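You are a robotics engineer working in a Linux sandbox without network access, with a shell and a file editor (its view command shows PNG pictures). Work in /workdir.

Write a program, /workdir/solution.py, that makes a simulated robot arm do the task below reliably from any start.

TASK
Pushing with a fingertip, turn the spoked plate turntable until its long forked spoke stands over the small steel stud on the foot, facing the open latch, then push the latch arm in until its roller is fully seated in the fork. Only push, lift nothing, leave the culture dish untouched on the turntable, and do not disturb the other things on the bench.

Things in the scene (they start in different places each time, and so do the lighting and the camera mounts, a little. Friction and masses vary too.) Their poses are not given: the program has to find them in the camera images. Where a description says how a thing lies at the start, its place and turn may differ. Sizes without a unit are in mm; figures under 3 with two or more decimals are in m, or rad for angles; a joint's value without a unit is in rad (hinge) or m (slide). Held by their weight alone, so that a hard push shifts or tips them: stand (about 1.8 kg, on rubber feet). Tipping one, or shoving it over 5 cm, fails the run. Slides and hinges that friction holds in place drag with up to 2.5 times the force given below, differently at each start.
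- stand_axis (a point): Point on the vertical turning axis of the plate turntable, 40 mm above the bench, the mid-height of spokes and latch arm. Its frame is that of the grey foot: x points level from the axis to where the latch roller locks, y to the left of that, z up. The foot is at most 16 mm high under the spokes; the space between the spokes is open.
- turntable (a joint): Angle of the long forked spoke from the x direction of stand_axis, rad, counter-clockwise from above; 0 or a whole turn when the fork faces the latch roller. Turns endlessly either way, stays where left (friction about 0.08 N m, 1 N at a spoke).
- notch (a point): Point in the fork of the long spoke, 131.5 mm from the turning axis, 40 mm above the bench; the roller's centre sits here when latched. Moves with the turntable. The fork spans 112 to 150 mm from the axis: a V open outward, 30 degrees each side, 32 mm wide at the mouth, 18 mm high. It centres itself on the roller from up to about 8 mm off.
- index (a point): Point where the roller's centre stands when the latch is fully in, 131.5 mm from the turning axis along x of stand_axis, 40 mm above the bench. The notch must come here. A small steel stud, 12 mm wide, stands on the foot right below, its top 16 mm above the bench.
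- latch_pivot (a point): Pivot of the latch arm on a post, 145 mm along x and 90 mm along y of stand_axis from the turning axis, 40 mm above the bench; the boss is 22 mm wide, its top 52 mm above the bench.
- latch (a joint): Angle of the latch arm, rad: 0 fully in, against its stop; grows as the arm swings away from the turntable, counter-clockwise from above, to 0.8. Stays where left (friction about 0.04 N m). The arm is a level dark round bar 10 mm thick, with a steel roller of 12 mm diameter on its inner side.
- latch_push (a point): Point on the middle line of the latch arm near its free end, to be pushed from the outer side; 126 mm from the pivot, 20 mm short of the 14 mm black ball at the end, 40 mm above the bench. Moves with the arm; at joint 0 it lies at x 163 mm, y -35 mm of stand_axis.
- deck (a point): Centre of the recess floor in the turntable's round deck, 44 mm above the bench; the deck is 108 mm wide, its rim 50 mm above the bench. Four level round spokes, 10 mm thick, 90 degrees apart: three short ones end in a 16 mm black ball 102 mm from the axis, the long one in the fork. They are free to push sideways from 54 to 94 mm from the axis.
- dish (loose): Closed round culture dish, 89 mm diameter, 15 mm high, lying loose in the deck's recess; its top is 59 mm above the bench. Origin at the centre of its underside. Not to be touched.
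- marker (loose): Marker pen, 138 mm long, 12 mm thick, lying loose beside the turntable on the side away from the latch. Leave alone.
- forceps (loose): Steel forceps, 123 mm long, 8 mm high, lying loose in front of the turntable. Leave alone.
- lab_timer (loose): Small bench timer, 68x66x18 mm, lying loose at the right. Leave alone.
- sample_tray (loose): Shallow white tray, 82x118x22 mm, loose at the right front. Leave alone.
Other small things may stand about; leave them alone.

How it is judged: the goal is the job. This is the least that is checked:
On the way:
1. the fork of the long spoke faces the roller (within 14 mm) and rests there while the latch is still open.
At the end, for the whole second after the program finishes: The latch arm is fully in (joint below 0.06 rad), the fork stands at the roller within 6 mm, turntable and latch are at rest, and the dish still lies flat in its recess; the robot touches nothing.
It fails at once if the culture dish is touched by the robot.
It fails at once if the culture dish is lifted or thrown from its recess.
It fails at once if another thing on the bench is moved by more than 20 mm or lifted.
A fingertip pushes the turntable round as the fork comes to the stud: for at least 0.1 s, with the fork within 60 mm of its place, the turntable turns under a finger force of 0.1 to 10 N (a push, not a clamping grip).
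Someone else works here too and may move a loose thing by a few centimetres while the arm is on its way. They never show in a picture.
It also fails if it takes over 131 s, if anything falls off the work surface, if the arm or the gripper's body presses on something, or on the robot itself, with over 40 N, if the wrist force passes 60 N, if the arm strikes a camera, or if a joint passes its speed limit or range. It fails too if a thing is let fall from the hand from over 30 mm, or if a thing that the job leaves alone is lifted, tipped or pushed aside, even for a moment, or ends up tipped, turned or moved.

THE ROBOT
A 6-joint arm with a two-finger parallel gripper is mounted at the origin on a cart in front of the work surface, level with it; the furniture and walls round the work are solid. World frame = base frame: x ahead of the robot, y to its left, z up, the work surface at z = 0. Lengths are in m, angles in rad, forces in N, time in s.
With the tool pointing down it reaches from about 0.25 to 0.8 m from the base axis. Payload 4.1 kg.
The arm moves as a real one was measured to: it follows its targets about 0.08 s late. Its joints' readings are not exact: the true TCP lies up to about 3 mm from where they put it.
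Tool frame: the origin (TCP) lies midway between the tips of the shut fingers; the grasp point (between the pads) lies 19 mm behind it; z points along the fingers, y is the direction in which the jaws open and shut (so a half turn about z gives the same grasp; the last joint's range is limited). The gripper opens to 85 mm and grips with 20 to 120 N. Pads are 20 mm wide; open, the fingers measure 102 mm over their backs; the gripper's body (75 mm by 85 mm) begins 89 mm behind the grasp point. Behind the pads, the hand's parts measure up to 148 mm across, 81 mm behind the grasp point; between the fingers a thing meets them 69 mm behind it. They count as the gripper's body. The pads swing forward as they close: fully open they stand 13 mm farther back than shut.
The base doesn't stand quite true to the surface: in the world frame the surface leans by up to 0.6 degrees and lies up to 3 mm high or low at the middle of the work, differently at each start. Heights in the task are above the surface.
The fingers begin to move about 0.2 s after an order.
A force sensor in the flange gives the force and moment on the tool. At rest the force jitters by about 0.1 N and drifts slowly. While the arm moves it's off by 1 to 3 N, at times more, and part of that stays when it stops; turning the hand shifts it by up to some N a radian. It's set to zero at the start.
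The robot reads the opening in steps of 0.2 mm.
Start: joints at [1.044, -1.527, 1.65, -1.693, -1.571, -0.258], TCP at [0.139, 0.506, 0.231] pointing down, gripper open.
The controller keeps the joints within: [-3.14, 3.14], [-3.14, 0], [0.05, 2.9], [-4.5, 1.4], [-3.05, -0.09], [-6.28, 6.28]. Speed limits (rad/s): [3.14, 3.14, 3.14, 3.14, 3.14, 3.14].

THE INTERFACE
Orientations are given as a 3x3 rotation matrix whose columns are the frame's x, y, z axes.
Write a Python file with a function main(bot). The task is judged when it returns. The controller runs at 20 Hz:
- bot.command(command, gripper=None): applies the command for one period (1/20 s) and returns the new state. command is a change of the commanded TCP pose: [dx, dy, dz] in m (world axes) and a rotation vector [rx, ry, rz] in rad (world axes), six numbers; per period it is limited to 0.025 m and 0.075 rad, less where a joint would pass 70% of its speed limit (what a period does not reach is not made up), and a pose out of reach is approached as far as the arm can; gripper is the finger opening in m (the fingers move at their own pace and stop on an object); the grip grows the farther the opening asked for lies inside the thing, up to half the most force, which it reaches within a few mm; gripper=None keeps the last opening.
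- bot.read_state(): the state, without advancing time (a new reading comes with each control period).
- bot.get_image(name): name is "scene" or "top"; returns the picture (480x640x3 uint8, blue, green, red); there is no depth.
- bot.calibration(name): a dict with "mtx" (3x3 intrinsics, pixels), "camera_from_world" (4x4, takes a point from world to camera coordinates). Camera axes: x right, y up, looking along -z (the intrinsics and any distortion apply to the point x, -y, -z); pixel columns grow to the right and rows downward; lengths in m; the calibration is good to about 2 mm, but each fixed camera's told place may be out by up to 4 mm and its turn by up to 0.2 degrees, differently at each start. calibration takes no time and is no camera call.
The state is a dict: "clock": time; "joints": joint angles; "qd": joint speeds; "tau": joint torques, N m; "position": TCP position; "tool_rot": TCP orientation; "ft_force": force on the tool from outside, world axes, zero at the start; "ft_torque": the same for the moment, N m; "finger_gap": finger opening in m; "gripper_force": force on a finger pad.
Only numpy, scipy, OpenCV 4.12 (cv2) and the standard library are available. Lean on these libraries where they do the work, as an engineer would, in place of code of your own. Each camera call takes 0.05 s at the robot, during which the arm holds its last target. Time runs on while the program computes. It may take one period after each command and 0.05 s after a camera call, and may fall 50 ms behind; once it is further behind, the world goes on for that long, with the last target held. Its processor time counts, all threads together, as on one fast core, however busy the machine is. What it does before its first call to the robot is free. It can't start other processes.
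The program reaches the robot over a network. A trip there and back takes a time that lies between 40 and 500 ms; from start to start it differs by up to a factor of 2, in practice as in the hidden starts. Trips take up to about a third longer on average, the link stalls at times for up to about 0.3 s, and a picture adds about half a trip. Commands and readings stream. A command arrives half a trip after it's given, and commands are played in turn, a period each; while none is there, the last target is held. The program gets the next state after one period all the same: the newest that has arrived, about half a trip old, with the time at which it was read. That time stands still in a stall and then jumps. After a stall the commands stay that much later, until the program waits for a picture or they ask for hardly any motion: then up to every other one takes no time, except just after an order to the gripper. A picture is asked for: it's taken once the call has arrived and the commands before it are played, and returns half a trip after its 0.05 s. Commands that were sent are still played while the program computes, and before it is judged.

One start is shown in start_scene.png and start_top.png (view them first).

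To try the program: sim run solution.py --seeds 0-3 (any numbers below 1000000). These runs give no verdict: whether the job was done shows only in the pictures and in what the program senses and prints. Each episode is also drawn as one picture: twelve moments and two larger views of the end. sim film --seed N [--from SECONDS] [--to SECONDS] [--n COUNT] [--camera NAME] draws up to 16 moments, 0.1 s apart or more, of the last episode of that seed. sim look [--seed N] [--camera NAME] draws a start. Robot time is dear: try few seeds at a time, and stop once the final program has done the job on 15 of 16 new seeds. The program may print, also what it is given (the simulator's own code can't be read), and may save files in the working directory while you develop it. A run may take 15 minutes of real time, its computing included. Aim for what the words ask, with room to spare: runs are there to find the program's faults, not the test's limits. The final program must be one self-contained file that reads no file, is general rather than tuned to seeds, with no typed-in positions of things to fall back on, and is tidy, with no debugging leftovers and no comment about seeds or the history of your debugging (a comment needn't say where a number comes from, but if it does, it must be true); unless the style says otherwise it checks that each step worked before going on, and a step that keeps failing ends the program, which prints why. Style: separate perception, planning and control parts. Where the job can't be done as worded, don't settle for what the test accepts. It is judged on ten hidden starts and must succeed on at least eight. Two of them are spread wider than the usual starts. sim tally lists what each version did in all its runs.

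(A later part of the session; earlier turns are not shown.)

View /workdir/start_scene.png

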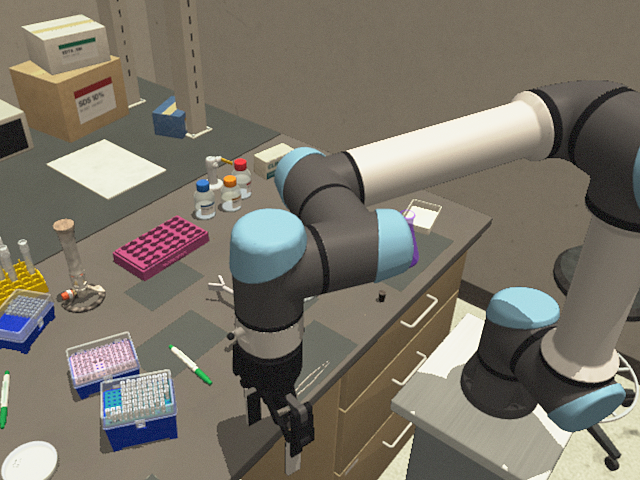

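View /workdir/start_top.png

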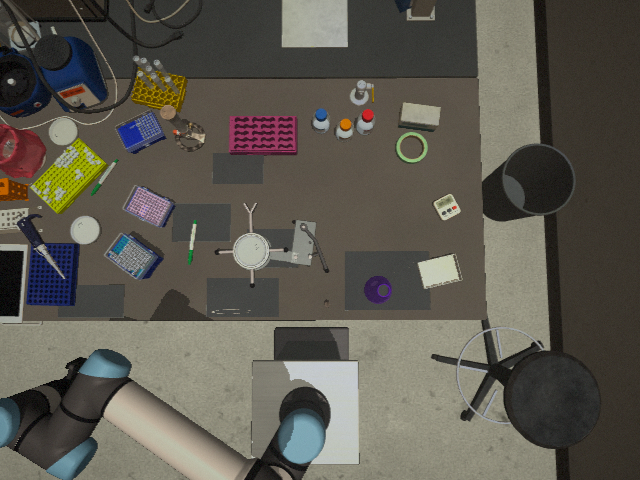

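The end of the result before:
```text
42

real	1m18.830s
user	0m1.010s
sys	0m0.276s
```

```bash
cd /workdir; python3 -c "
import cv2,numpy as np
r=lambda n:cv2.imread('dev/p_'+n+'.png')
cv2.imwrite('z.png',np.vstack([np.hstack([r('top1'),r('top2'),cv2.resize(r('scene2')[140:320,180:420],(640,480),interpolation=2)]),np.hstack([r('scene1'),r('scene2'),cv2.resize(r('scene1')[240:420,200:440],(640,480),interpolation=2)])]))
a=[cv2.resize(cv2.imread(f'dev/set/s{k}.png')[130:330,170:450],None,fx=1.2,fy=1.2,interpolation=cv2.INTER_CUBIC) for k in range(6,42)]
cv2.imwrite('z2.png',np.vstack([np.hstack(a[i:i+6]) for i in range(0,36,6)]))"
```

View /workdir/z.png

View /workdir/z2.png

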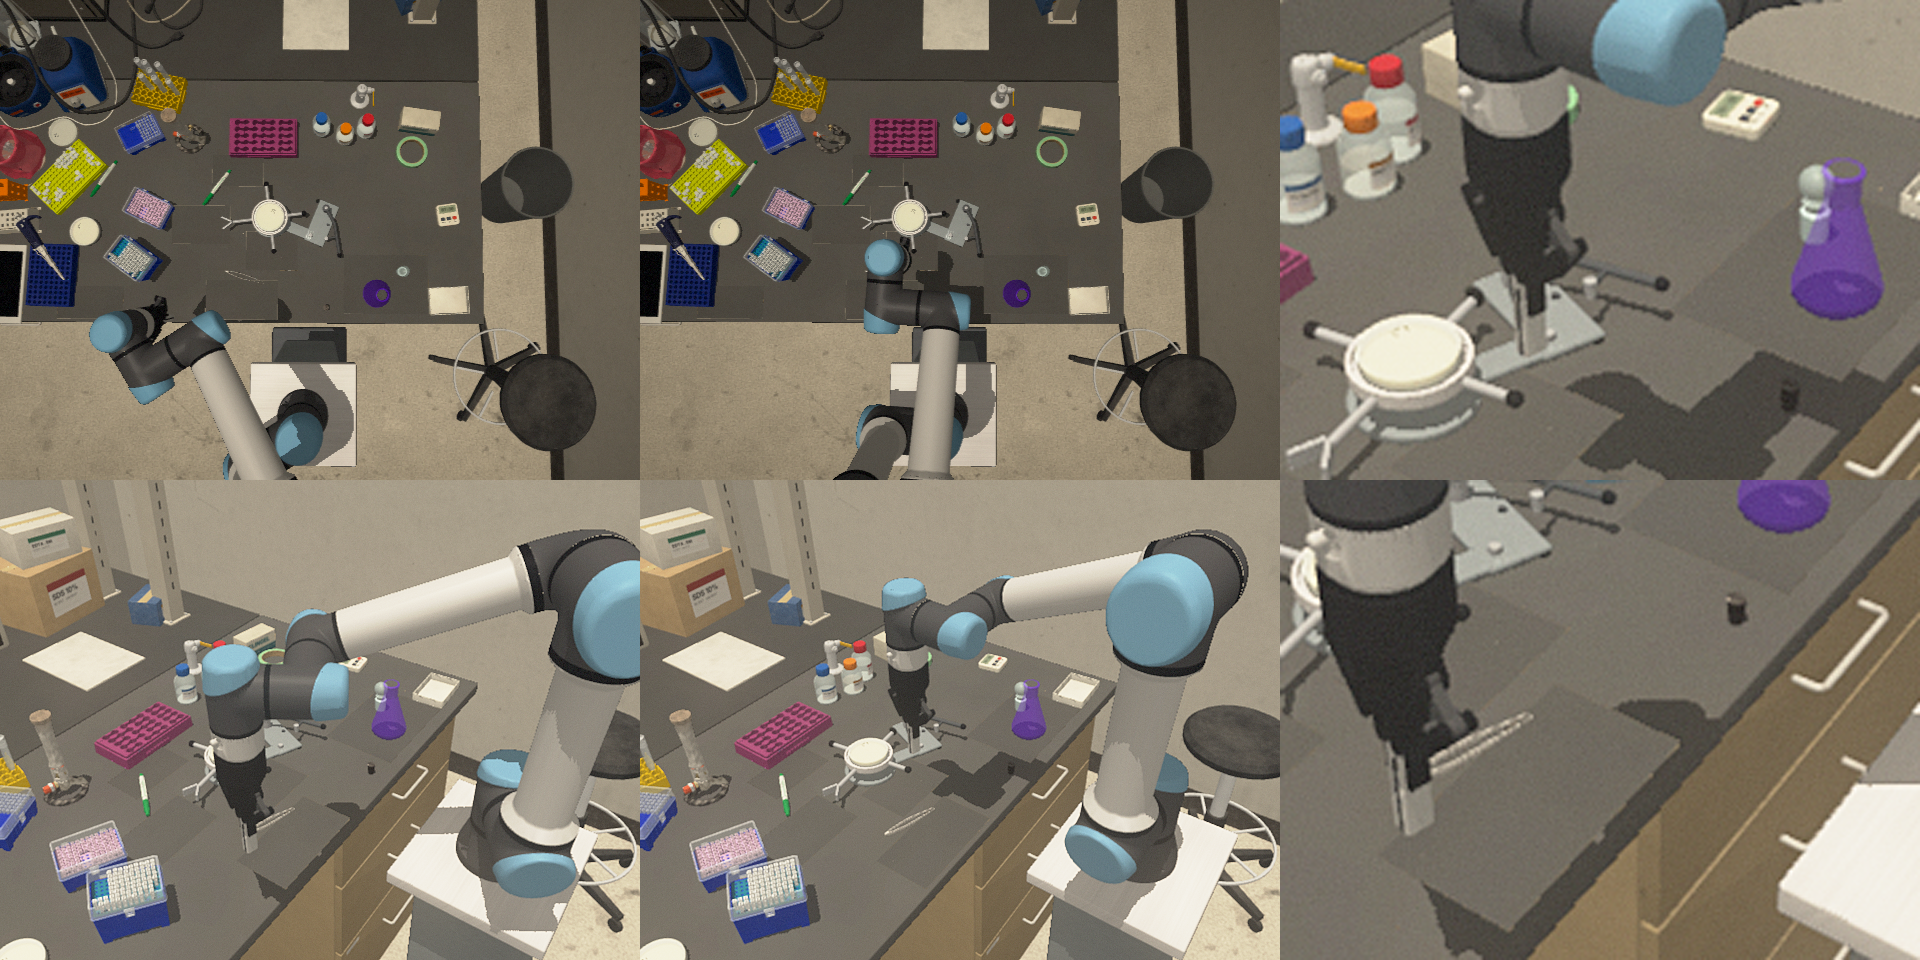

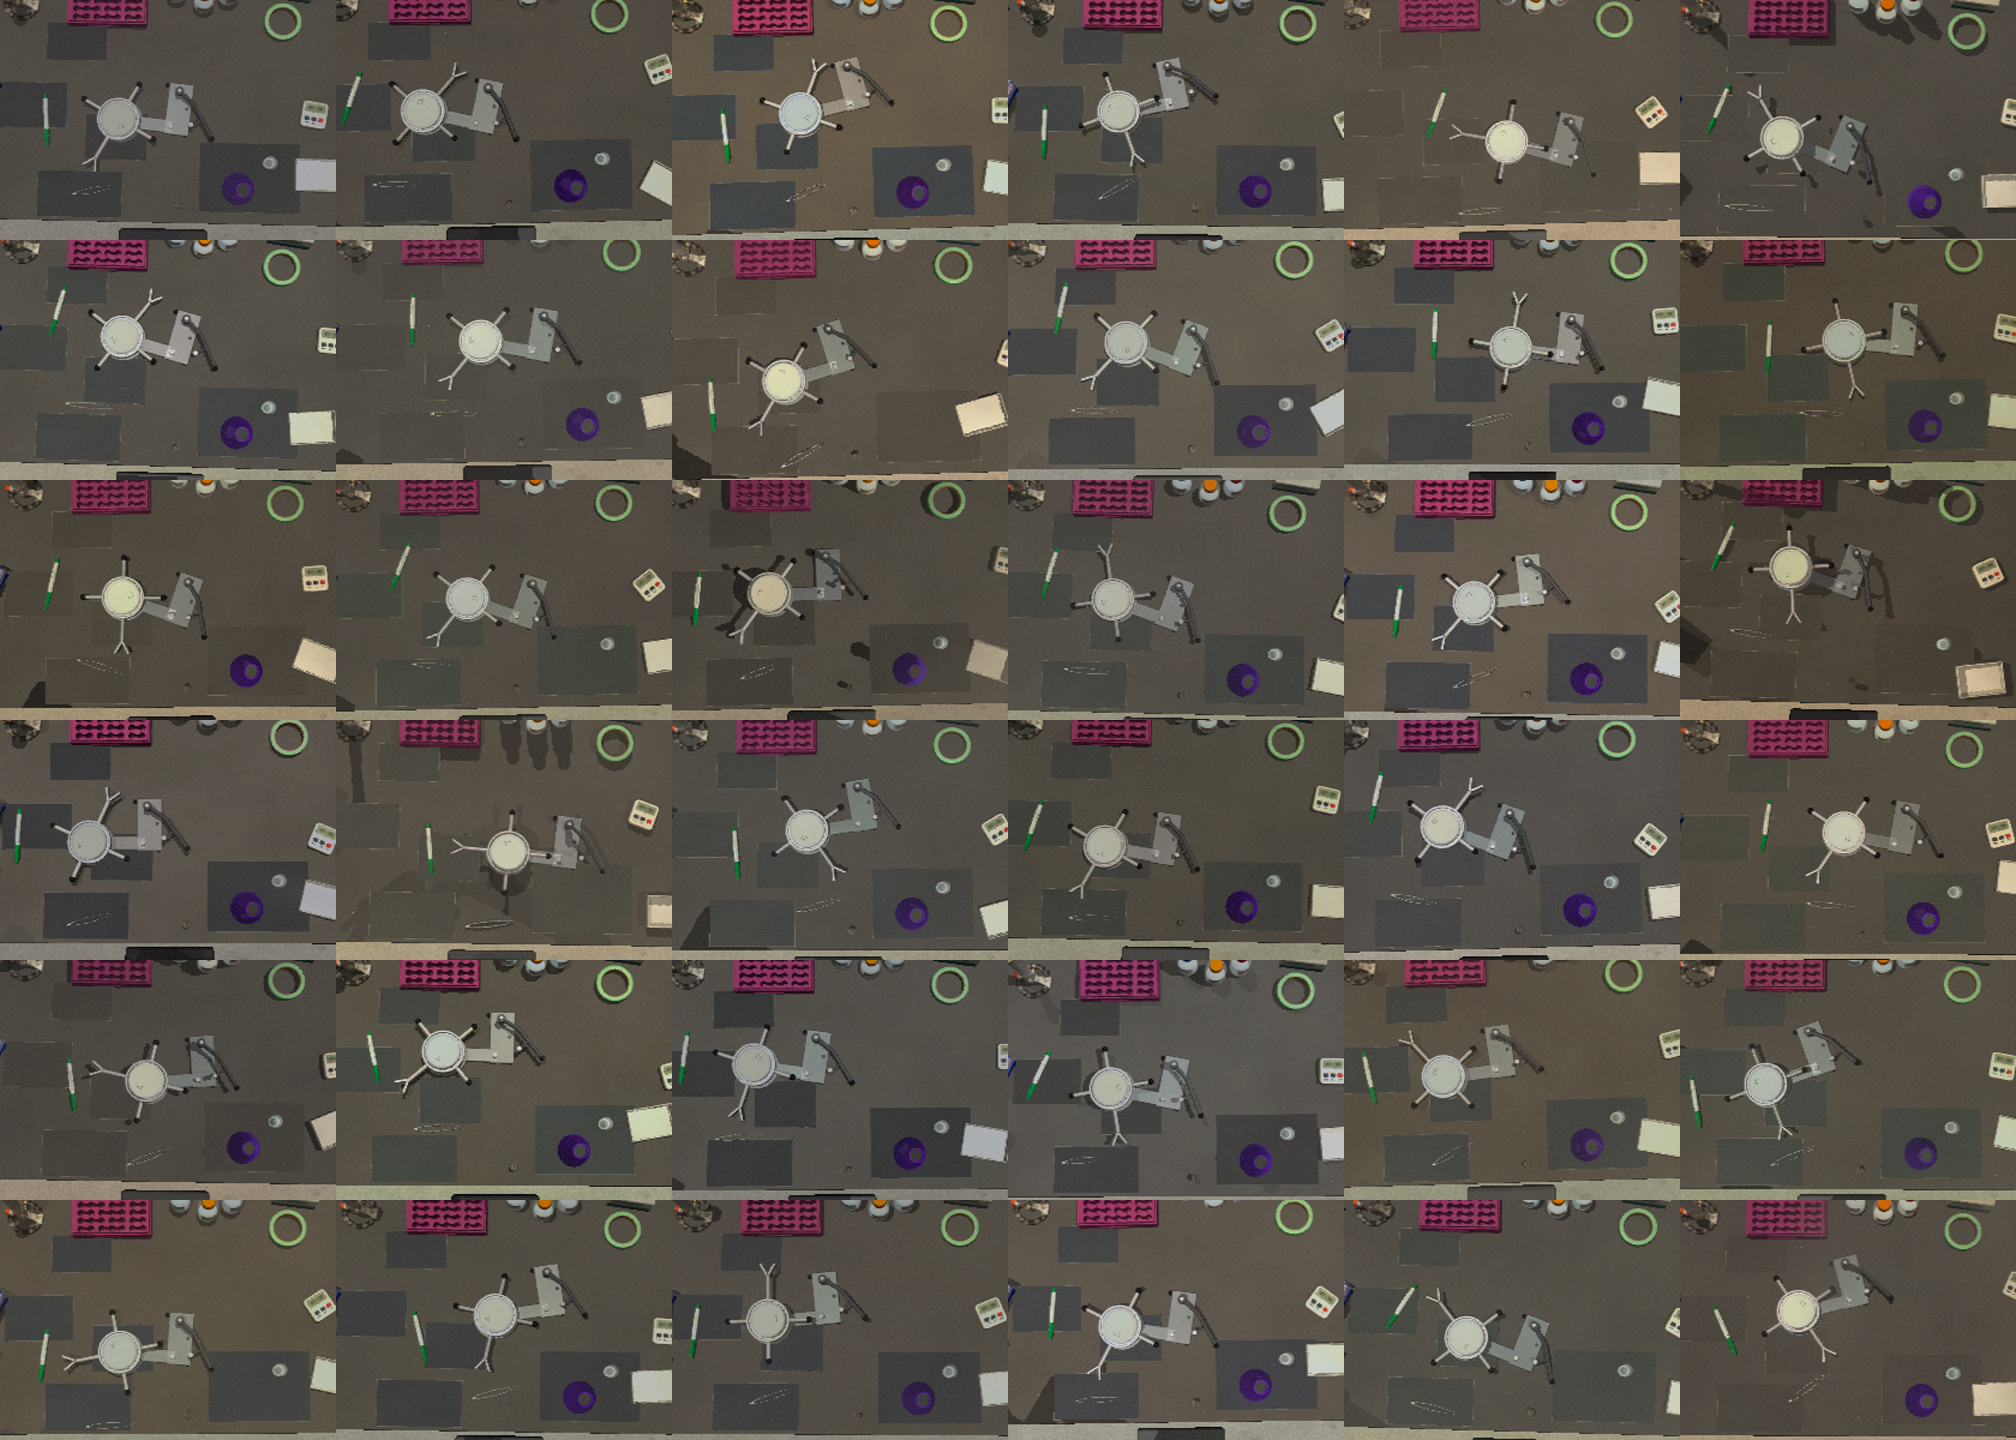

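```bash
cd /workdir; cat > dev/avg.py <<'E'
import numpy as np, cv2, pickle
from scipy.optimize import minimize
from scipy.ndimage import map_coordinates
cal=pickle.load(open('dev/cal0.pkl','rb'))['top']
P=cal['mtx']@np.diag([1,-1,-1])@cal['camera_from_world'][:3]
def px(p,z):
    H=np.c_[P[:,:2],P[:,2]*z+P[:,3]]
    h=[H[i,0]*p.real+H[i,1]*p.imag+H[i,2] for i in range(3)]
    return h[0]/h[2],h[1]/h[2]
def S(g,p,z=.04):
    u,v=px(np.asarray(p),z); return map_coordinates(g,[v,u],order=1)
def rect(im,p,z):
    u,v=px(p,z); return cv2.remap(im,u.astype('f4'),v.astype('f4'),cv2.INTER_CUBIC)
E=lambda a:np.exp(1j*a)
ring=E(np.arange(12)*np.pi/6)
acc={k:[] for k in 'tfl'}
for k in range(42):
    im=cv2.imread(f'dev/set/s{k}.png'); g=cv2.GaussianBlur(np.log(im.astype('f4').mean(2)+20),(0,0),.7)
    G=np.arange(.25,.8,.003)[:,None]+1j*np.arange(-.2,.4,.003)[None]
    t=np.abs(np.arange(-24,25)[:,None]+1j*np.arange(-24,25))*.003
    m=cv2.matchTemplate(rect(g,G,.05),(t<.054).astype('f4'),cv2.TM_CCOEFF_NORMED)
    i,j=np.unravel_index(m.argmax(),m.shape); c=G[i+24,j+24]
    def tt(c,a):
        s=0
        for n in range(4):
            r=np.linspace(.06,.09 if n else .11,12); e=E(a+n*np.pi/2)
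            s+=(S(g,c+e*r)-.5*S(g,c+e*(r+.007j))-.5*S(g,c+e*(r-.007j))).mean()
            if n: s-=S(g,[c+e*.102])[0]
        return s
    A=np.arange(0,6.28,.02); a=A[np.argmax([tt(c,a) for a in A])]
    r=minimize(lambda x:-tt(c+(x[0]+1j*x[1])*.08,a+x[2]),[0,0,0],method='Nelder-Mead',options=dict(initial_simplex=np.r_[np.zeros((1,3)),np.eye(3)*.02])).x
    c+=(r[0]+1j*r[1])*.08;a+=r[2]
    pv=.145+.09j
    def ps(h): p=c+E(h)*pv; return S(g,[p],.052)[0]-S(g,p+.008*ring,.052).mean()+S(g,c+E(h)*(.14+1j*np.linspace(0,.06,9)),.01).mean()
    H=np.arange(-2.3,-.8,.002); h=H[np.argmax([ps(h) for h in H])]
    def ls(q): p=c+E(h)*(pv+E(q)*(-.0135-.09j)); b=c+E(h)*(pv+E(q)*(.018-.145j)); return S(g,[p])[0]-S(g,[b])[0]
    Q=np.arange(.2,.8,.003); q=Q[np.argmax([ls(q) for q in Q])]
    print(k,np.round([c.real,c.imag,h,(a-h+np.pi)%(2*np.pi)-np.pi,q,m.max()],3))
    L=np.arange(-200,200)[None]*.0005-1j*np.arange(-200,200)[:,None]*.0005
    acc['t'].append(rect(im,c+E(a)*(L+.07),.04)); acc['f'].append(rect(im,c+E(h)*(L+.12+.03j),.01)); acc['l'].append(rect(im,c+E(h)*(pv+E(q)*(L-.07j)),.04))
o=[]
for k in acc:
    a=cv2.resize(np.clip(np.median(acc[k],0)*1.4,0,255).astype('u1'),None,fx=1.5,fy=1.5)
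    a[::30,::3]=(0,255,255);a[::3,::30]=(0,255,255); a[300,:]=a[:,300]=(0,0,255);o.append(a)
cv2.imwrite('z.png',np.hstack(o))
E
python3 dev/avg.py
```

View /workdir/z.png

```text
0 [ 0.592  0.104 -1.97  -2.615  0.56   0.914]
1 [ 0.563  0.075 -1.196 -1.068  0.647  0.885]
2 [ 0.551  0.097 -1.872  2.332  0.683  0.894]
3 [ 0.592  0.032 -1.494 -1.384  0.593  0.92 ]
4 [ 0.485  0.12  -1.876  3.136  0.566  0.891]
5 [ 0.566  0.131 -1.728 -2.334  0.662  0.877]
6 [ 0.556  0.107 -1.698 -1.972  0.581  0.863]
7 [ 0.576  0.186 -1.788  1.078  0.602  0.873]
8 [ 0.569  0.082 -1.318  0.986  0.497  0.889]
9 [ 0.574  0.126 -1.362 -1.421  0.668  0.905]
10 [ 0.501 -0.004 -1.836 -3.045  0.527  0.943]
11 [ 0.509  0.147 -1.956  2.482  0.611  0.887]
12 [ 0.613  0.099 -1.862  1.199  0.668  0.86 ]
13 [ 0.602  0.042 -1.748 -2.07   0.71   0.899]
14 [ 0.501  0.122 -1.264 -2.379  0.476  0.897]
15 [ 0.597  0.108 -1.93  -1.954  0.659  0.834]
16 [ 0.585 -0.014 -1.688  1.523  0.536  0.907]
17 [ 0.603 -0.006 -1.664 -1.252  0.695  0.911]
18 [ 0.56   0.096 -1.892 -1.265  0.464  0.918]
19 [ 0.558  0.075 -1.91  -1.892  0.572  0.903]
20 [ 0.57   0.16  -1.54  -2.218  0.596  0.824]
21 [ 0.555  0.141 -1.932  2.077  0.557  0.902]
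22 [ 0.548  0.077 -1.464 -2.386  0.533  0.841]
23 [ 0.636  0.127 -1.912 -1.169  0.455  0.909]
24 [ 0.548  0.18  -1.568  1.148  0.623  0.845]
25 [ 0.524 -0.028 -1.704 -3.101  0.596  0.869]
26 [ 0.578  0.066 -1.402 -1.115  0.482  0.896]
27 [ 0.538  0.161 -1.736 -1.926  0.59   0.881]
28 [ 0.585  0.158 -1.918  1.281  0.638  0.867]
29 [ 0.573 -0.007 -1.762 -1.968  0.686  0.907]
30 [ 0.551  0.037 -1.51   2.842  0.458  0.88 ]
31 [ 0.625  0.136 -1.606 -2.409  0.707  0.806]
32 [ 0.592  0.199 -1.718 -1.729  0.689  0.863]
33 [ 0.532  0.145 -1.756 -1.205  0.524  0.874]
34 [ 0.562  0.154 -1.426  2.194  0.641  0.891]
35 [ 0.543  0.189 -1.218 -1.551  0.512  0.913]
36 [ 0.474  0.103 -1.646 -2.866  0.527  0.908]
37 [ 0.567  0.004 -1.428 -1.939  0.431  0.913]
38 [ 0.553  0.163 -1.47   1.504  0.62   0.908]
39 [ 0.538  0.123 -1.712 -1.901  0.632  0.886]
40 [ 0.509  0.096 -1.944  2.602  0.566  0.898]
41 [ 0.576  0.108 -1.314 -1.225  0.518  0.905]
```

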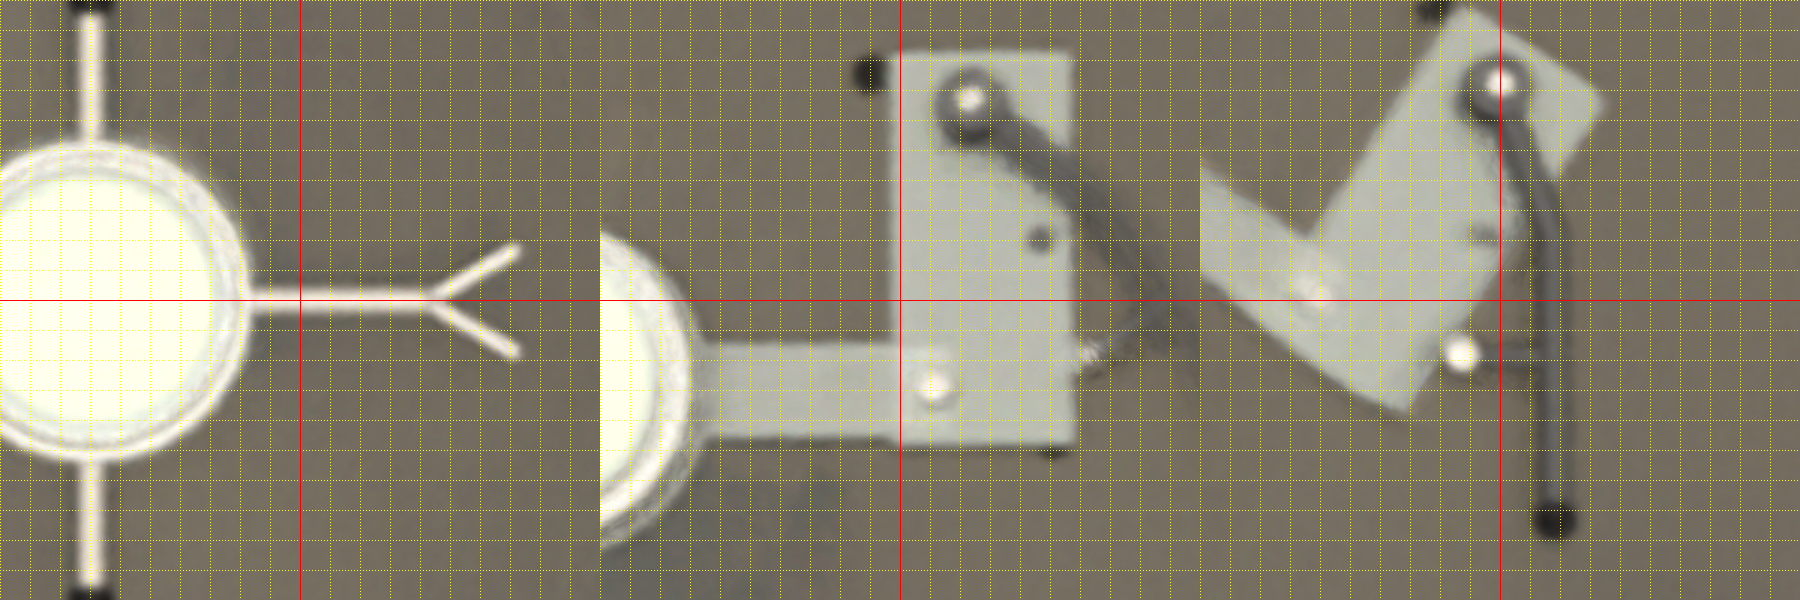

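```bash
cd /workdir; cat > solution.py <<'E'
"""Turn the spoked turntable until its fork faces the latch, then push the latch in.

The top camera measures the stand; the shut fingers, pointing down, push first the long spoke
and then the latch arm along their arcs. Camera and arm disagree by some millimetres, so the
first push on each lever stops short. The next picture shows the disagreement, and the next
push allows for it. The latch is seated by feel.

Points in a level plane are complex numbers x + iy. Units are m, rad, N and s.
"""
from dataclasses import dataclass

import cv2
import numpy as np
from scipy.ndimage import map_coordinates
from scipy.optimize import minimize, minimize_scalar

# The stand, in the frame of its foot.
SPOKE_Z = 0.040
DECK_Z = 0.050
DECK_RADIUS = 0.054
BALL_REACH = 0.102
NOTCH_REACH = 0.1315
BAR_RADIUS = 0.005
LATCH_PIVOT = 0.145 + 0.090j
FOOT_Z = 0.010
FOOT_EDGES = [  # Each has the foot on its left.
    (0.072 - 0.0155j, 0.112 - 0.0155j), (0.120 - 0.018j, 0.162 - 0.018j),
    (0.178 - 0.014j, 0.178 + 0.108j), (0.174 + 0.1125j, 0.122 + 0.1125j),
    (0.117 + 0.094j, 0.117 + 0.022j), (0.112 + 0.0155j, 0.072 + 0.0155j)]

# The latch arm, from its pivot, when fully in.
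LATCH_ELBOW = 0.018 - 0.045j
LATCH_BALL = 0.018 - 0.145j
LATCH_ROLLER = NOTCH_REACH - LATCH_PIVOT


class TaskError(Exception):
    """A step failed and the job can't go on."""


def turn(angle):
    return np.exp(1j * angle)


def wrap(angle):
    return (angle + np.pi) % (2 * np.pi) - np.pi


# ---------------------------------------------------------------- perception

@dataclass
class Stand:
    axis: complex   # turning axis, world frame
    heading: float  # x direction of the foot, world frame
    fork: float     # turntable joint
    latch: float    # latch joint

    @property
    def pivot(self):
        return self.axis + turn(self.heading) * LATCH_PIVOT

    @property
    def fork_offset(self):
        return abs(turn(self.fork) - 1) * NOTCH_REACH

    def __str__(self):
        return (f"axis ({self.axis.real:.4f}, {self.axis.imag:.4f}), heading {self.heading:.3f}, "
                f"fork {self.fork:.3f}, latch {self.latch:.3f}")


class View:
    """The log brightness of a picture, looked up by world position."""

    def __init__(self, image, calibration):
        self.grey = cv2.GaussianBlur(np.log(image.mean(axis=2) + 20), (0, 0), 0.7)
        self.projection = (np.asarray(calibration["mtx"]) @ np.diag([1, -1, -1])
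                           @ np.asarray(calibration["camera_from_world"])[:3])

    def at(self, xy, z):
        u, v, w = (a * xy.real + b * xy.imag + c * z + d for a, b, c, d in self.projection)
        return map_coordinates(self.grey, [v / w, u / w], order=1, mode="nearest")

    def contrast(self, pattern, origin, angle):
        """How well a pattern shows at a place, for one angle or an array of angles."""
        xy, z, weight = pattern
        return self.at(origin + turn(np.asarray(angle))[..., None] * xy, z) @ weight


def brighter(bright, dark, z):
    """The pattern 'these points are brighter than those', as (points, heights, weights)."""
    bright, dark = np.ravel(bright), np.ravel(dark)
    weight = np.r_[np.full(bright.size, 1 / bright.size), np.full(dark.size, -1 / dark.size)]
    return np.r_[bright, dark], np.full(weight.size, z), weight


def blend(*parts):
    """The weighted sum of (share, pattern) pairs."""
    return tuple(np.concatenate(column) for column in
                 zip(*((xy, z, share * weight) for share, (xy, z, weight) in parts)))


def circle(centre, radius, count=12):
    return centre + radius * turn(np.arange(count) * 2 * np.pi / count)


def line(start, end, *left_offsets):
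    """Points along a segment, once for each sideways offset."""
    points = np.linspace(start, end, int(abs(end - start) / 0.003) + 2)
    left = 1j * (end - start) / abs(end - start)
    return np.concatenate([points + left * offset for offset in left_offsets])


def bright_bar(start, end, flank):
    return brighter(line(start, end, 0), line(start, end, flank, -flank), SPOKE_Z)


def black_ball(centre, radius):
    return brighter(circle(centre, radius + 0.004), circle(centre, radius / 2, 6), SPOKE_Z)


RIM = brighter(circle(0, DECK_RADIUS - 0.002, 48), circle(0, DECK_RADIUS + 0.003, 48), DECK_Z)
FORK = blend((0.4, bright_bar(0.060, 0.110, 0.007)),
             (0.3, bright_bar(0.122 + 0.005j, 0.141 + 0.016j, 0.005)),
             (0.3, bright_bar(0.122 - 0.005j, 0.141 - 0.016j, 0.005)))
SHORT_SPOKES = blend(*(part for way in (1j, -1, -1j) for part in (
    (1 / 4, bright_bar(0.060 * way, 0.090 * way, 0.007)),
    (1 / 12, black_ball(BALL_REACH * way, 0.008)))))
TURNTABLE = blend((0.3, RIM), (0.3, FORK), (0.4, SHORT_SPOKES))
FOOT = brighter(np.concatenate([line(a, b, 0.0025) for a, b in FOOT_EDGES]),
                np.concatenate([line(a, b, -0.0025) for a, b in FOOT_EDGES]), FOOT_Z)
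LATCH_END = black_ball(LATCH_BALL, 0.007)
LATCH = blend(
    (0.5, LATCH_END),
    (0.25, brighter(circle(LATCH_ROLLER, 0.002, 4), circle(LATCH_ROLLER, 0.009), SPOKE_Z + 0.006)),
    (-0.1, bright_bar(0.3 * LATCH_ELBOW, LATCH_ELBOW, 0.008)),
    (-0.15, bright_bar(LATCH_ELBOW, LATCH_BALL + 0.010j, 0.008)))

FULL_TURN = np.arange(-np.pi, np.pi, 0.01)
LATCH_RANGE = np.arange(-0.04, 0.86, 0.01)
MIN_CONTRAST = 0.12


def deck_candidates(view, count=6):
    """Centres of the patches within the arm's reach that look most like a bright deck."""
    step, half = 0.003, 24
    grid = np.arange(0.15, 0.95, step)[:, None] + 1j * np.arange(-0.6, 0.6, step)
    span = np.arange(-half, half + 1) * step
    disc = np.hypot(span[:, None], span) < DECK_RADIUS
    match = cv2.matchTemplate(view.at(grid, DECK_Z).astype(np.float32), disc.astype(np.float32),
                              cv2.TM_CCOEFF_NORMED)
    peaks = match == cv2.dilate(match, np.ones((half, half), np.uint8))
    return grid[half:-half, half:-half][peaks][np.argsort(-match[peaks])[:count]]


def best_angle(view, pattern, origin, angles):
    coarse = angles[np.argmax(view.contrast(pattern, origin, angles))]
    return minimize_scalar(lambda a: -view.contrast(pattern, origin, a), method="bounded",
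                           bounds=(coarse - 0.015, coarse + 0.015)).x


def fit_turntable(view):
    """The turning axis and the world direction of the fork."""
    guess = max(deck_candidates(view), key=lambda c: view.contrast(TURNTABLE, c, FULL_TURN).max())
    start = np.array([guess.real, guess.imag, best_angle(view, TURNTABLE, guess, FULL_TURN)])
    simplex = start + np.vstack([np.zeros(3), np.diag([0.002, 0.002, 0.02])])
    x, y, angle = minimize(lambda p: -view.contrast(TURNTABLE, p[0] + 1j * p[1], p[2]), start,
                           method="Nelder-Mead",
                           options={"initial_simplex": simplex, "xatol": 5e-5}).x
    return x + 1j * y, angle


def find_stand(view):
    """The stand's pose and joints, or None if a part of it doesn't show clearly."""
    axis, fork = fit_turntable(view)
    heading = best_angle(view, FOOT, axis, FULL_TURN)
    pivot = axis + turn(heading) * LATCH_PIVOT
    latch = best_angle(view, LATCH, pivot, heading + LATCH_RANGE)
    parts = [(FORK, axis, fork), (SHORT_SPOKES, axis, fork), (FOOT, axis, heading),
             (LATCH_END, pivot, latch)]
    if min(view.contrast(*part) for part in parts) < MIN_CONTRAST:
        return None
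    return Stand(axis, heading, wrap(fork - heading), latch - heading)


def measure(bot, tries=3):
    for _ in range(tries):
        stand = find_stand(View(bot.get_image("top"), bot.calibration("top")))
        if stand is not None:
            print(f"{bot.read_state()['clock']:5.1f} s: {stand}")
            return stand
    raise TaskError("the stand doesn't show clearly in the top camera")


# ------------------------------------------------------------------ planning

PUSH_Z = 0.028          # fingertip: under the bars' middle, over the foot and the flat things
FINGER_HALF = 0.008     # half the thickness of the shut fingers
STANDOFF = 0.017        # gap beside a bar where the finger comes down
FIRST_SHORTFALL = 0.014  # how far short to stop while the camera-to-arm error is unknown
SPOKE_CONTACT = 0.080   # well clear of the deck and the dish
LATCH_CONTACT = 0.018 - 0.121j


@dataclass
class Lever:
    """A bar that swings about an upright pivot, as seen in one picture."""
    pivot: complex
    zero: float       # world turn of the bar's frame at joint 0
    joint: float
    contact: complex  # where to push, in the bar's frame
    along: complex    # outward direction of the bar there, in the bar's frame

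    @property
    def way(self):
        """The sense of turning that leads to joint 0."""
        return -1.0 if self.joint > 0 else 1.0

    @property
    def reach(self):
        return (self.contact / self.along).real

    def finger_poses(self, joints):
        """Rows (x, y, z, yaw) that put a finger's back against the bar at these joint values."""
        angle = self.zero + np.asarray(joints)
        behind = -self.way * 1j * self.along * (BAR_RADIUS + FINGER_HALF)
        xy = self.pivot + turn(angle) * (self.contact + behind)
        yaw = angle + np.angle(self.along)
        return np.column_stack([xy.real, xy.imag, np.full(xy.shape, PUSH_Z), yaw])


def spoke_lever(stand):
    return Lever(stand.axis, stand.heading, stand.fork, SPOKE_CONTACT + 0j, 1 + 0j)


def latch_lever(stand):
    return Lever(stand.pivot, stand.heading, stand.latch, LATCH_CONTACT, -1j)


class PushPlanner:
    """Plans the pushes that bring one lever to joint 0, and learns from their results."""

    def __init__(self, rest_yaw):
        self.rest_yaw = rest_yaw
        self.bias = None    # joint value seen after a push, less the one the finger was sent to
        self.before = None
        self.sent_to = None
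        self.half_turns = 0

    @property
    def calibrated(self):
        return self.bias is not None

    def plan(self, lever, shortfall=0.0):
        """The finger's arc, from beside the bar to `shortfall` before joint 0."""
        if not self.calibrated:
            shortfall = min(FIRST_SHORTFALL, abs(lever.joint) * lever.reach / 2)
        bias = self.bias or 0.0
        start = lever.joint - bias - lever.way * STANDOFF / lever.reach
        self.before = lever
        self.sent_to = -bias - lever.way * shortfall / lever.reach
        path = lever.finger_poses(np.linspace(start, self.sent_to, 100))
        self.half_turns = round((self.rest_yaw - path[-1, 3]) / np.pi)
        path[:, 3] += np.pi * self.half_turns
        return path

    def learn(self, lever):
        """Takes in the lever as seen after the planned push."""
        if abs(wrap(lever.joint - self.before.joint)) * lever.reach > 0.001:
            self.bias = wrap(lever.joint - self.sent_to)
        else:
            self.bias = (self.bias or 0.0) - self.before.way * 0.003 / lever.reach


# ------------------------------------------------------------------- control

PERIOD = 0.05
TRAVEL_Z = 0.15
HOVER_Z = 0.075
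TRAVEL_SPEED = 0.40
LOWER_SPEED = 0.06
PUSH_SPEED = 0.05
CREEP_SPEED = 0.0012
YAW_SPEED = 1.3
BLOCKED_FORCE = 12.0
SEATED_FORCE = 2.5


class Arm:
    """Moves the shut, downward-pointing hand through poses (x, y, z, yaw)."""

    def __init__(self, bot):
        self.bot = bot
        self.state = bot.read_state()
        self.target = self.measured_pose(0.0)
        self.rest = self.target.copy()

    @property
    def force(self):
        return np.asarray(self.state["ft_force"])

    def measured_pose(self, near_yaw):
        rotation = np.asarray(self.state["tool_rot"])
        yaw = near_yaw + wrap(np.arctan2(rotation[1, 0], rotation[0, 0]) - near_yaw)
        return np.r_[self.state["position"], yaw]

    def step(self, pose):
        dx, dy, dz, dyaw = pose - self.target
        self.state = self.bot.command([dx, dy, dz, 0.0, 0.0, dyaw], 0.0)
        self.target = np.array(pose)

    def follow(self, poses, speed, guarded=False):
        """Runs through the poses, easing in and out; a guarded move ends at an obstacle."""
        path = np.vstack([self.target, poses])
        legs = np.diff(path, axis=0)
        times = np.maximum(np.linalg.norm(legs[:, :3], axis=1) / speed, abs(legs[:, 3]) / YAW_SPEED)
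        times = np.r_[0, np.cumsum(times)]
        pace = np.convolve(np.ones(int(times[-1] / PERIOD) + 1), np.hanning(11)[1:-1])
        free_force = self.force
        for t in np.cumsum(pace) / pace.sum() * times[-1]:
            self.step(np.array([np.interp(t, times, column) for column in path.T]))
            if guarded and np.linalg.norm(self.force - free_force) > BLOCKED_FORCE:
                raise TaskError("the finger met something that doesn't give way")

    def settle(self, patience=3.0):
        """Waits until the readings show the hand at rest on its target; False if they don't."""
        for _ in range(int(patience / PERIOD)):
            self.step(self.target)
            error = self.measured_pose(self.target[3]) - self.target
            if (np.linalg.norm(error[:3]) < 0.001 and abs(error[3]) < 0.01
                    and np.abs(self.state["qd"]).max() < 0.01):
                return True
        return False

    def hover_over(self, pose):
        hover = at_height(pose, HOVER_Z)
        route = [at_height(pose, TRAVEL_Z), hover]
        for _ in range(3):
            self.follow(route, TRAVEL_SPEED)
            if self.settle() and self.state["finger_gap"] < 0.002:
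                return
            self.target = self.measured_pose(self.target[3])
            route = [hover]
        raise TaskError("the shut hand doesn't get to the start of the push")

    def push(self, path):
        self.hover_over(path[0])
        self.follow(path[:1], LOWER_SPEED, guarded=True)
        self.follow(path[1:], PUSH_SPEED, guarded=True)
        self.settle(1.5)

    def creep_to_stop(self, direction, distance):
        """Creeps on until the force shows a stop; False if none comes within the distance."""
        readings = []
        for _ in range(6):
            self.step(self.target)
            readings.append(-self.force @ direction[:3])
        free = np.mean(readings)
        for _ in range(int(distance / (CREEP_SPEED * PERIOD))):
            self.step(self.target + direction * CREEP_SPEED * PERIOD)
            readings.append(-self.force @ direction[:3])
            if np.mean(readings[-2:]) - free > SEATED_FORCE:
                return True
        return False

    def withdraw(self, direction):
        """Backs off the bar, rises, and returns to the rest pose, out of the camera's way."""
        self.follow([self.target - 0.008 * direction], PUSH_SPEED)
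        self.follow([at_height(self.target, TRAVEL_Z), self.rest], TRAVEL_SPEED)

    def rise(self):
        self.follow([at_height(self.target, max(self.target[2], TRAVEL_Z))], LOWER_SPEED)


def at_height(pose, z):
    return np.array([pose[0], pose[1], z, pose[3]])


def end_direction(path):
    """The level unit direction in which a path ends, as a pose change."""
    leg = path[-1, :2] - path[-2, :2]
    return np.r_[leg / np.linalg.norm(leg), 0.0, 0.0]


# ------------------------------------------------------------------- the job

FORK_TOLERANCE = 0.0025
FORK_CAPTURE = 0.005
LATCH_OPEN = 0.28       # below this the roller stands in the way of the fork's prongs
LATCH_TOLERANCE = 0.03
CREEP_MARGIN = 0.003
MAX_PUSHES = 4
LAST_PUSH_TIME = 108.0


def check_time(arm):
    if arm.state["clock"] > LAST_PUSH_TIME:
        raise TaskError("no time is left for another push")


def align_fork(bot, arm, stand):
    planner = PushPlanner(arm.rest[3])
    for _ in range(MAX_PUSHES):
        if stand.fork_offset < FORK_TOLERANCE:
            break
        if stand.latch < LATCH_OPEN:
            raise TaskError("the latch isn't open far enough to let the fork by")
        check_time(arm)
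        path = planner.plan(spoke_lever(stand))
        arm.push(path)
        arm.withdraw(end_direction(path))
        stand = measure(bot)
        planner.learn(spoke_lever(stand))
    return stand


def seat_latch(bot, arm, stand):
    planner = PushPlanner(arm.rest[3])
    felt_stop = False
    for _ in range(MAX_PUSHES):
        if stand.fork_offset > FORK_CAPTURE:
            raise TaskError(f"the fork stands {1000 * stand.fork_offset:.1f} mm off the stud")
        check_time(arm)
        path = planner.plan(latch_lever(stand), CREEP_MARGIN)
        arm.push(path)
        if planner.calibrated:
            felt_stop = arm.creep_to_stop(end_direction(path), 2 * CREEP_MARGIN)
        arm.withdraw(end_direction(path))
        stand = measure(bot)
        if stand.latch < LATCH_TOLERANCE and stand.fork_offset < FORK_CAPTURE:
            print("the latch's stop was", "felt" if felt_stop else "not felt")
            return stand
        planner.learn(latch_lever(stand))
    raise TaskError(f"the latch stays at {stand.latch:.3f} rad")


def main(bot):
    arm = Arm(bot)
    try:
        stand = align_fork(bot, arm, measure(bot))
        stand = seat_latch(bot, arm, stand)
        print(f"done: latch at {stand.latch:.3f} rad, fork {1000 * stand.fork_offset:.1f} mm off")
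    except TaskError as error:
        print("stopped:", error)
        arm.rise()
E
cat > dev/perc.py <<'E'
import sys,time,pickle,glob; sys.path.insert(0,'.')
from solution import *
cal=pickle.load(open('dev/cal0.pkl','rb'))['top']
T=[]
for k in range(42):
    im=cv2.imread(f'dev/set/s{k}.png'); t=time.process_time(); v=View(im,cal); s=find_stand(v); t=time.process_time()-t
    if s is None: print(k,'NONE'); continue
    f=s.fork+s.heading; l=s.latch+s.heading
    def second(p,o,A,a,w): return v.contrast(p,o,A)[abs(wrap(A-a))>w].max()/v.contrast(p,o,a)
    print(k,s,np.round([v.contrast(FORK,s.axis,f),v.contrast(SHORT_SPOKES,s.axis,f),v.contrast(FOOT,s.axis,s.heading),v.contrast(LATCH_END,s.pivot,l)],2),
      np.round([second(TURNTABLE,s.axis,FULL_TURN,f,.2),second(FOOT,s.axis,FULL_TURN,s.heading,.1),second(LATCH,s.pivot,s.heading+LATCH_RANGE,l,.08)],2),round(t,2))
E
python3 dev/perc.py
```

```text
0 axis (0.5921, 0.1037), heading -1.964, fork -2.627, latch 0.567 [0.48 0.57 0.29 0.52] [0.75 0.23 0.04] 0.1
1 axis (0.5626, 0.0746), heading -1.189, fork -1.075, latch 0.631 [0.46 0.51 0.21 0.58] [0.7  0.21 0.1 ] 0.09
2 axis (0.5518, 0.0981), heading -1.862, fork 2.323, latch 0.666 [0.41 0.56 0.31 0.52] [0.74 0.18 0.13] 0.09
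3 axis (0.5922, 0.0323), heading -1.491, fork -1.384, latch 0.578 [0.41 0.5  0.3  0.55] [0.72 0.19 0.18] 0.08
4 axis (0.4851, 0.1207), heading -1.877, fork 3.133, latch 0.581 [0.46 0.52 0.31 0.53] [0.72 0.22 0.07] 0.09
5 axis (0.5664, 0.1313), heading -1.730, fork -2.338, latch 0.649 [0.38 0.52 0.23 0.36] [0.73 0.23 0.25] 0.08
6 axis (0.5568, 0.1067), heading -1.690, fork -1.981, latch 0.567 [0.42 0.5  0.3  0.37] [0.74 0.16 0.25] 0.09
7 axis (0.5762, 0.1859), heading -1.771, fork 1.067, latch 0.594 [0.46 0.47 0.26 0.44] [0.74 0.27 0.1 ] 0.08
8 axis (0.5694, 0.0824), heading -1.315, fork 0.981, latch 0.485 [0.5  0.59 0.27 0.59] [0.72 0.23 0.08] 0.08
9 axis (0.5753, 0.1268), heading -1.367, fork -1.420, latch 0.669 [0.41 0.49 0.29 0.44] [0.74 0.17 0.15] 0.08
10 axis (0.5000, -0.0046), heading -1.822, fork -3.063, latch 0.502 [0.35 0.42 0.16 0.3 ] [0.74 0.36 0.17] 0.08
11 axis (0.5092, 0.1469), heading -1.961, fork 2.491, latch 0.616 [0.44 0.54 0.23 0.53] [0.73 0.26 0.12] 0.08
12 axis (0.6130, 0.0987), heading -1.854, fork 1.193, latch 0.659 [0.45 0.58 0.34 0.51] [0.72 0.2  0.22] 0.09
13 axis (0.6014, 0.0414), heading -1.739, fork -2.082, latch 0.687 [0.42 0.46 0.26 0.36] [0.73 0.22 0.2 ] 0.08
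14 axis (0.5002, 0.1222), heading -1.266, fork -2.383, latch 0.479 [0.45 0.54 0.23 0.56] [0.74 0.3  0.04] 0.09
15 axis (0.5973, 0.1083), heading -1.931, fork -1.956, latch 0.660 [0.45 0.5  0.22 0.36] [0.74 0.23 0.12] 0.08
16 axis (0.5856, -0.0140), heading -1.684, fork 1.521, latch 0.522 [0.43 0.53 0.26 0.51] [0.72 0.22 0.23] 0.09
17 axis (0.6031, -0.0070), heading -1.655, fork -1.260, latch 0.662 [0.4  0.44 0.29 0.27] [0.75 0.16 0.18] 0.08
18 axis (0.5604, 0.0959), heading -1.897, fork -1.261, latch 0.467 [0.35 0.55 0.25 0.44] [0.75 0.21 0.07] 0.09
19 axis (0.5579, 0.0744), heading -1.904, fork -1.901, latch 0.564 [0.38 0.44 0.21 0.38] [0.72 0.2  0.17] 0.08
20 axis (0.5698, 0.1591), heading -1.531, fork -2.236, latch 0.590 [0.41 0.58 0.23 0.6 ] [0.75 0.35 0.13] 0.09
21 axis (0.5549, 0.1405), heading -1.921, fork 2.071, latch 0.554 [0.35 0.44 0.25 0.38] [0.75 0.21 0.27] 0.08
22 axis (0.5482, 0.0773), heading -1.461, fork -2.392, latch 0.538 [0.46 0.65 0.28 0.56] [0.75 0.24 0.08] 0.08
23 axis (0.6363, 0.1269), heading -1.910, fork -1.171, latch 0.456 [0.37 0.57 0.23 0.56] [0.76 0.23 0.16] 0.09
24 axis (0.5488, 0.1800), heading -1.568, fork 1.155, latch 0.639 [0.46 0.6  0.28 0.37] [0.75 0.21 0.25] 0.08
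25 axis (0.5244, -0.0284), heading -1.690, fork -3.117, latch 0.580 [0.4  0.43 0.2  0.33] [0.72 0.21 0.19] 0.09
26 axis (0.5775, 0.0658), heading -1.402, fork -1.115, latch 0.494 [0.42 0.5  0.24 0.42] [0.73 0.26 0.08] 0.08
27 axis (0.5385, 0.1603), heading -1.731, fork -1.932, latch 0.578 [0.38 0.53 0.24 0.51] [0.73 0.16 0.13] 0.09
28 axis (0.5861, 0.1573), heading -1.923, fork 1.291, latch 0.650 [0.5  0.55 0.25 0.49] [0.73 0.29 0.13] 0.09
29 axis (0.5728, -0.0070), heading -1.761, fork -1.972, latch 0.677 [0.45 0.56 0.23 0.58] [0.72 0.21 0.13] 0.1
30 axis (0.5512, 0.0360), heading -1.510, fork 2.844, latch 0.451 [0.42 0.5  0.22 0.48] [0.71 0.28 0.1 ] 0.09
31 axis (0.6260, 0.1358), heading -1.603, fork -2.417, latch 0.686 [0.53 0.61 0.37 0.47] [0.73 0.23 0.31] 0.09
32 axis (0.5925, 0.1991), heading -1.713, fork -1.738, latch 0.693 [0.43 0.51 0.3  0.67] [0.72 0.21 0.14] 0.08
33 axis (0.5325, 0.1453), heading -1.763, fork -1.205, latch 0.539 [0.39 0.52 0.32 0.61] [0.74 0.18 0.08] 0.09
34 axis (0.5625, 0.1542), heading -1.417, fork 2.186, latch 0.628 [0.41 0.49 0.25 0.36] [0.75 0.21 0.15] 0.09
35 axis (0.5429, 0.1887), heading -1.217, fork -1.554, latch 0.526 [0.39 0.43 0.26 0.37] [0.73 0.3  0.15] 0.1
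36 axis (0.4738, 0.1024), heading -1.647, fork -2.867, latch 0.516 [0.46 0.5  0.28 0.33] [0.73 0.2  0.15] 0.09
37 axis (0.5671, 0.0045), heading -1.425, fork -1.941, latch 0.433 [0.42 0.53 0.31 0.63] [0.72 0.2  0.11] 0.09
38 axis (0.5523, 0.1631), heading -1.474, fork 1.507, latch 0.622 [0.38 0.46 0.25 0.46] [0.73 0.21 0.09] 0.11
39 axis (0.5379, 0.1224), heading -1.706, fork -1.909, latch 0.634 [0.43 0.58 0.3  0.54] [0.75 0.15 0.09] 0.09
40 axis (0.5093, 0.0959), heading -1.948, fork 2.606, latch 0.570 [0.44 0.49 0.23 0.45] [0.76 0.25 0.16] 0.09
41 axis (0.5761, 0.1077), heading -1.321, fork -1.219, latch 0.532 [0.37 0.44 0.22 0.38] [0.78 0.18 0.11] 0.09
```

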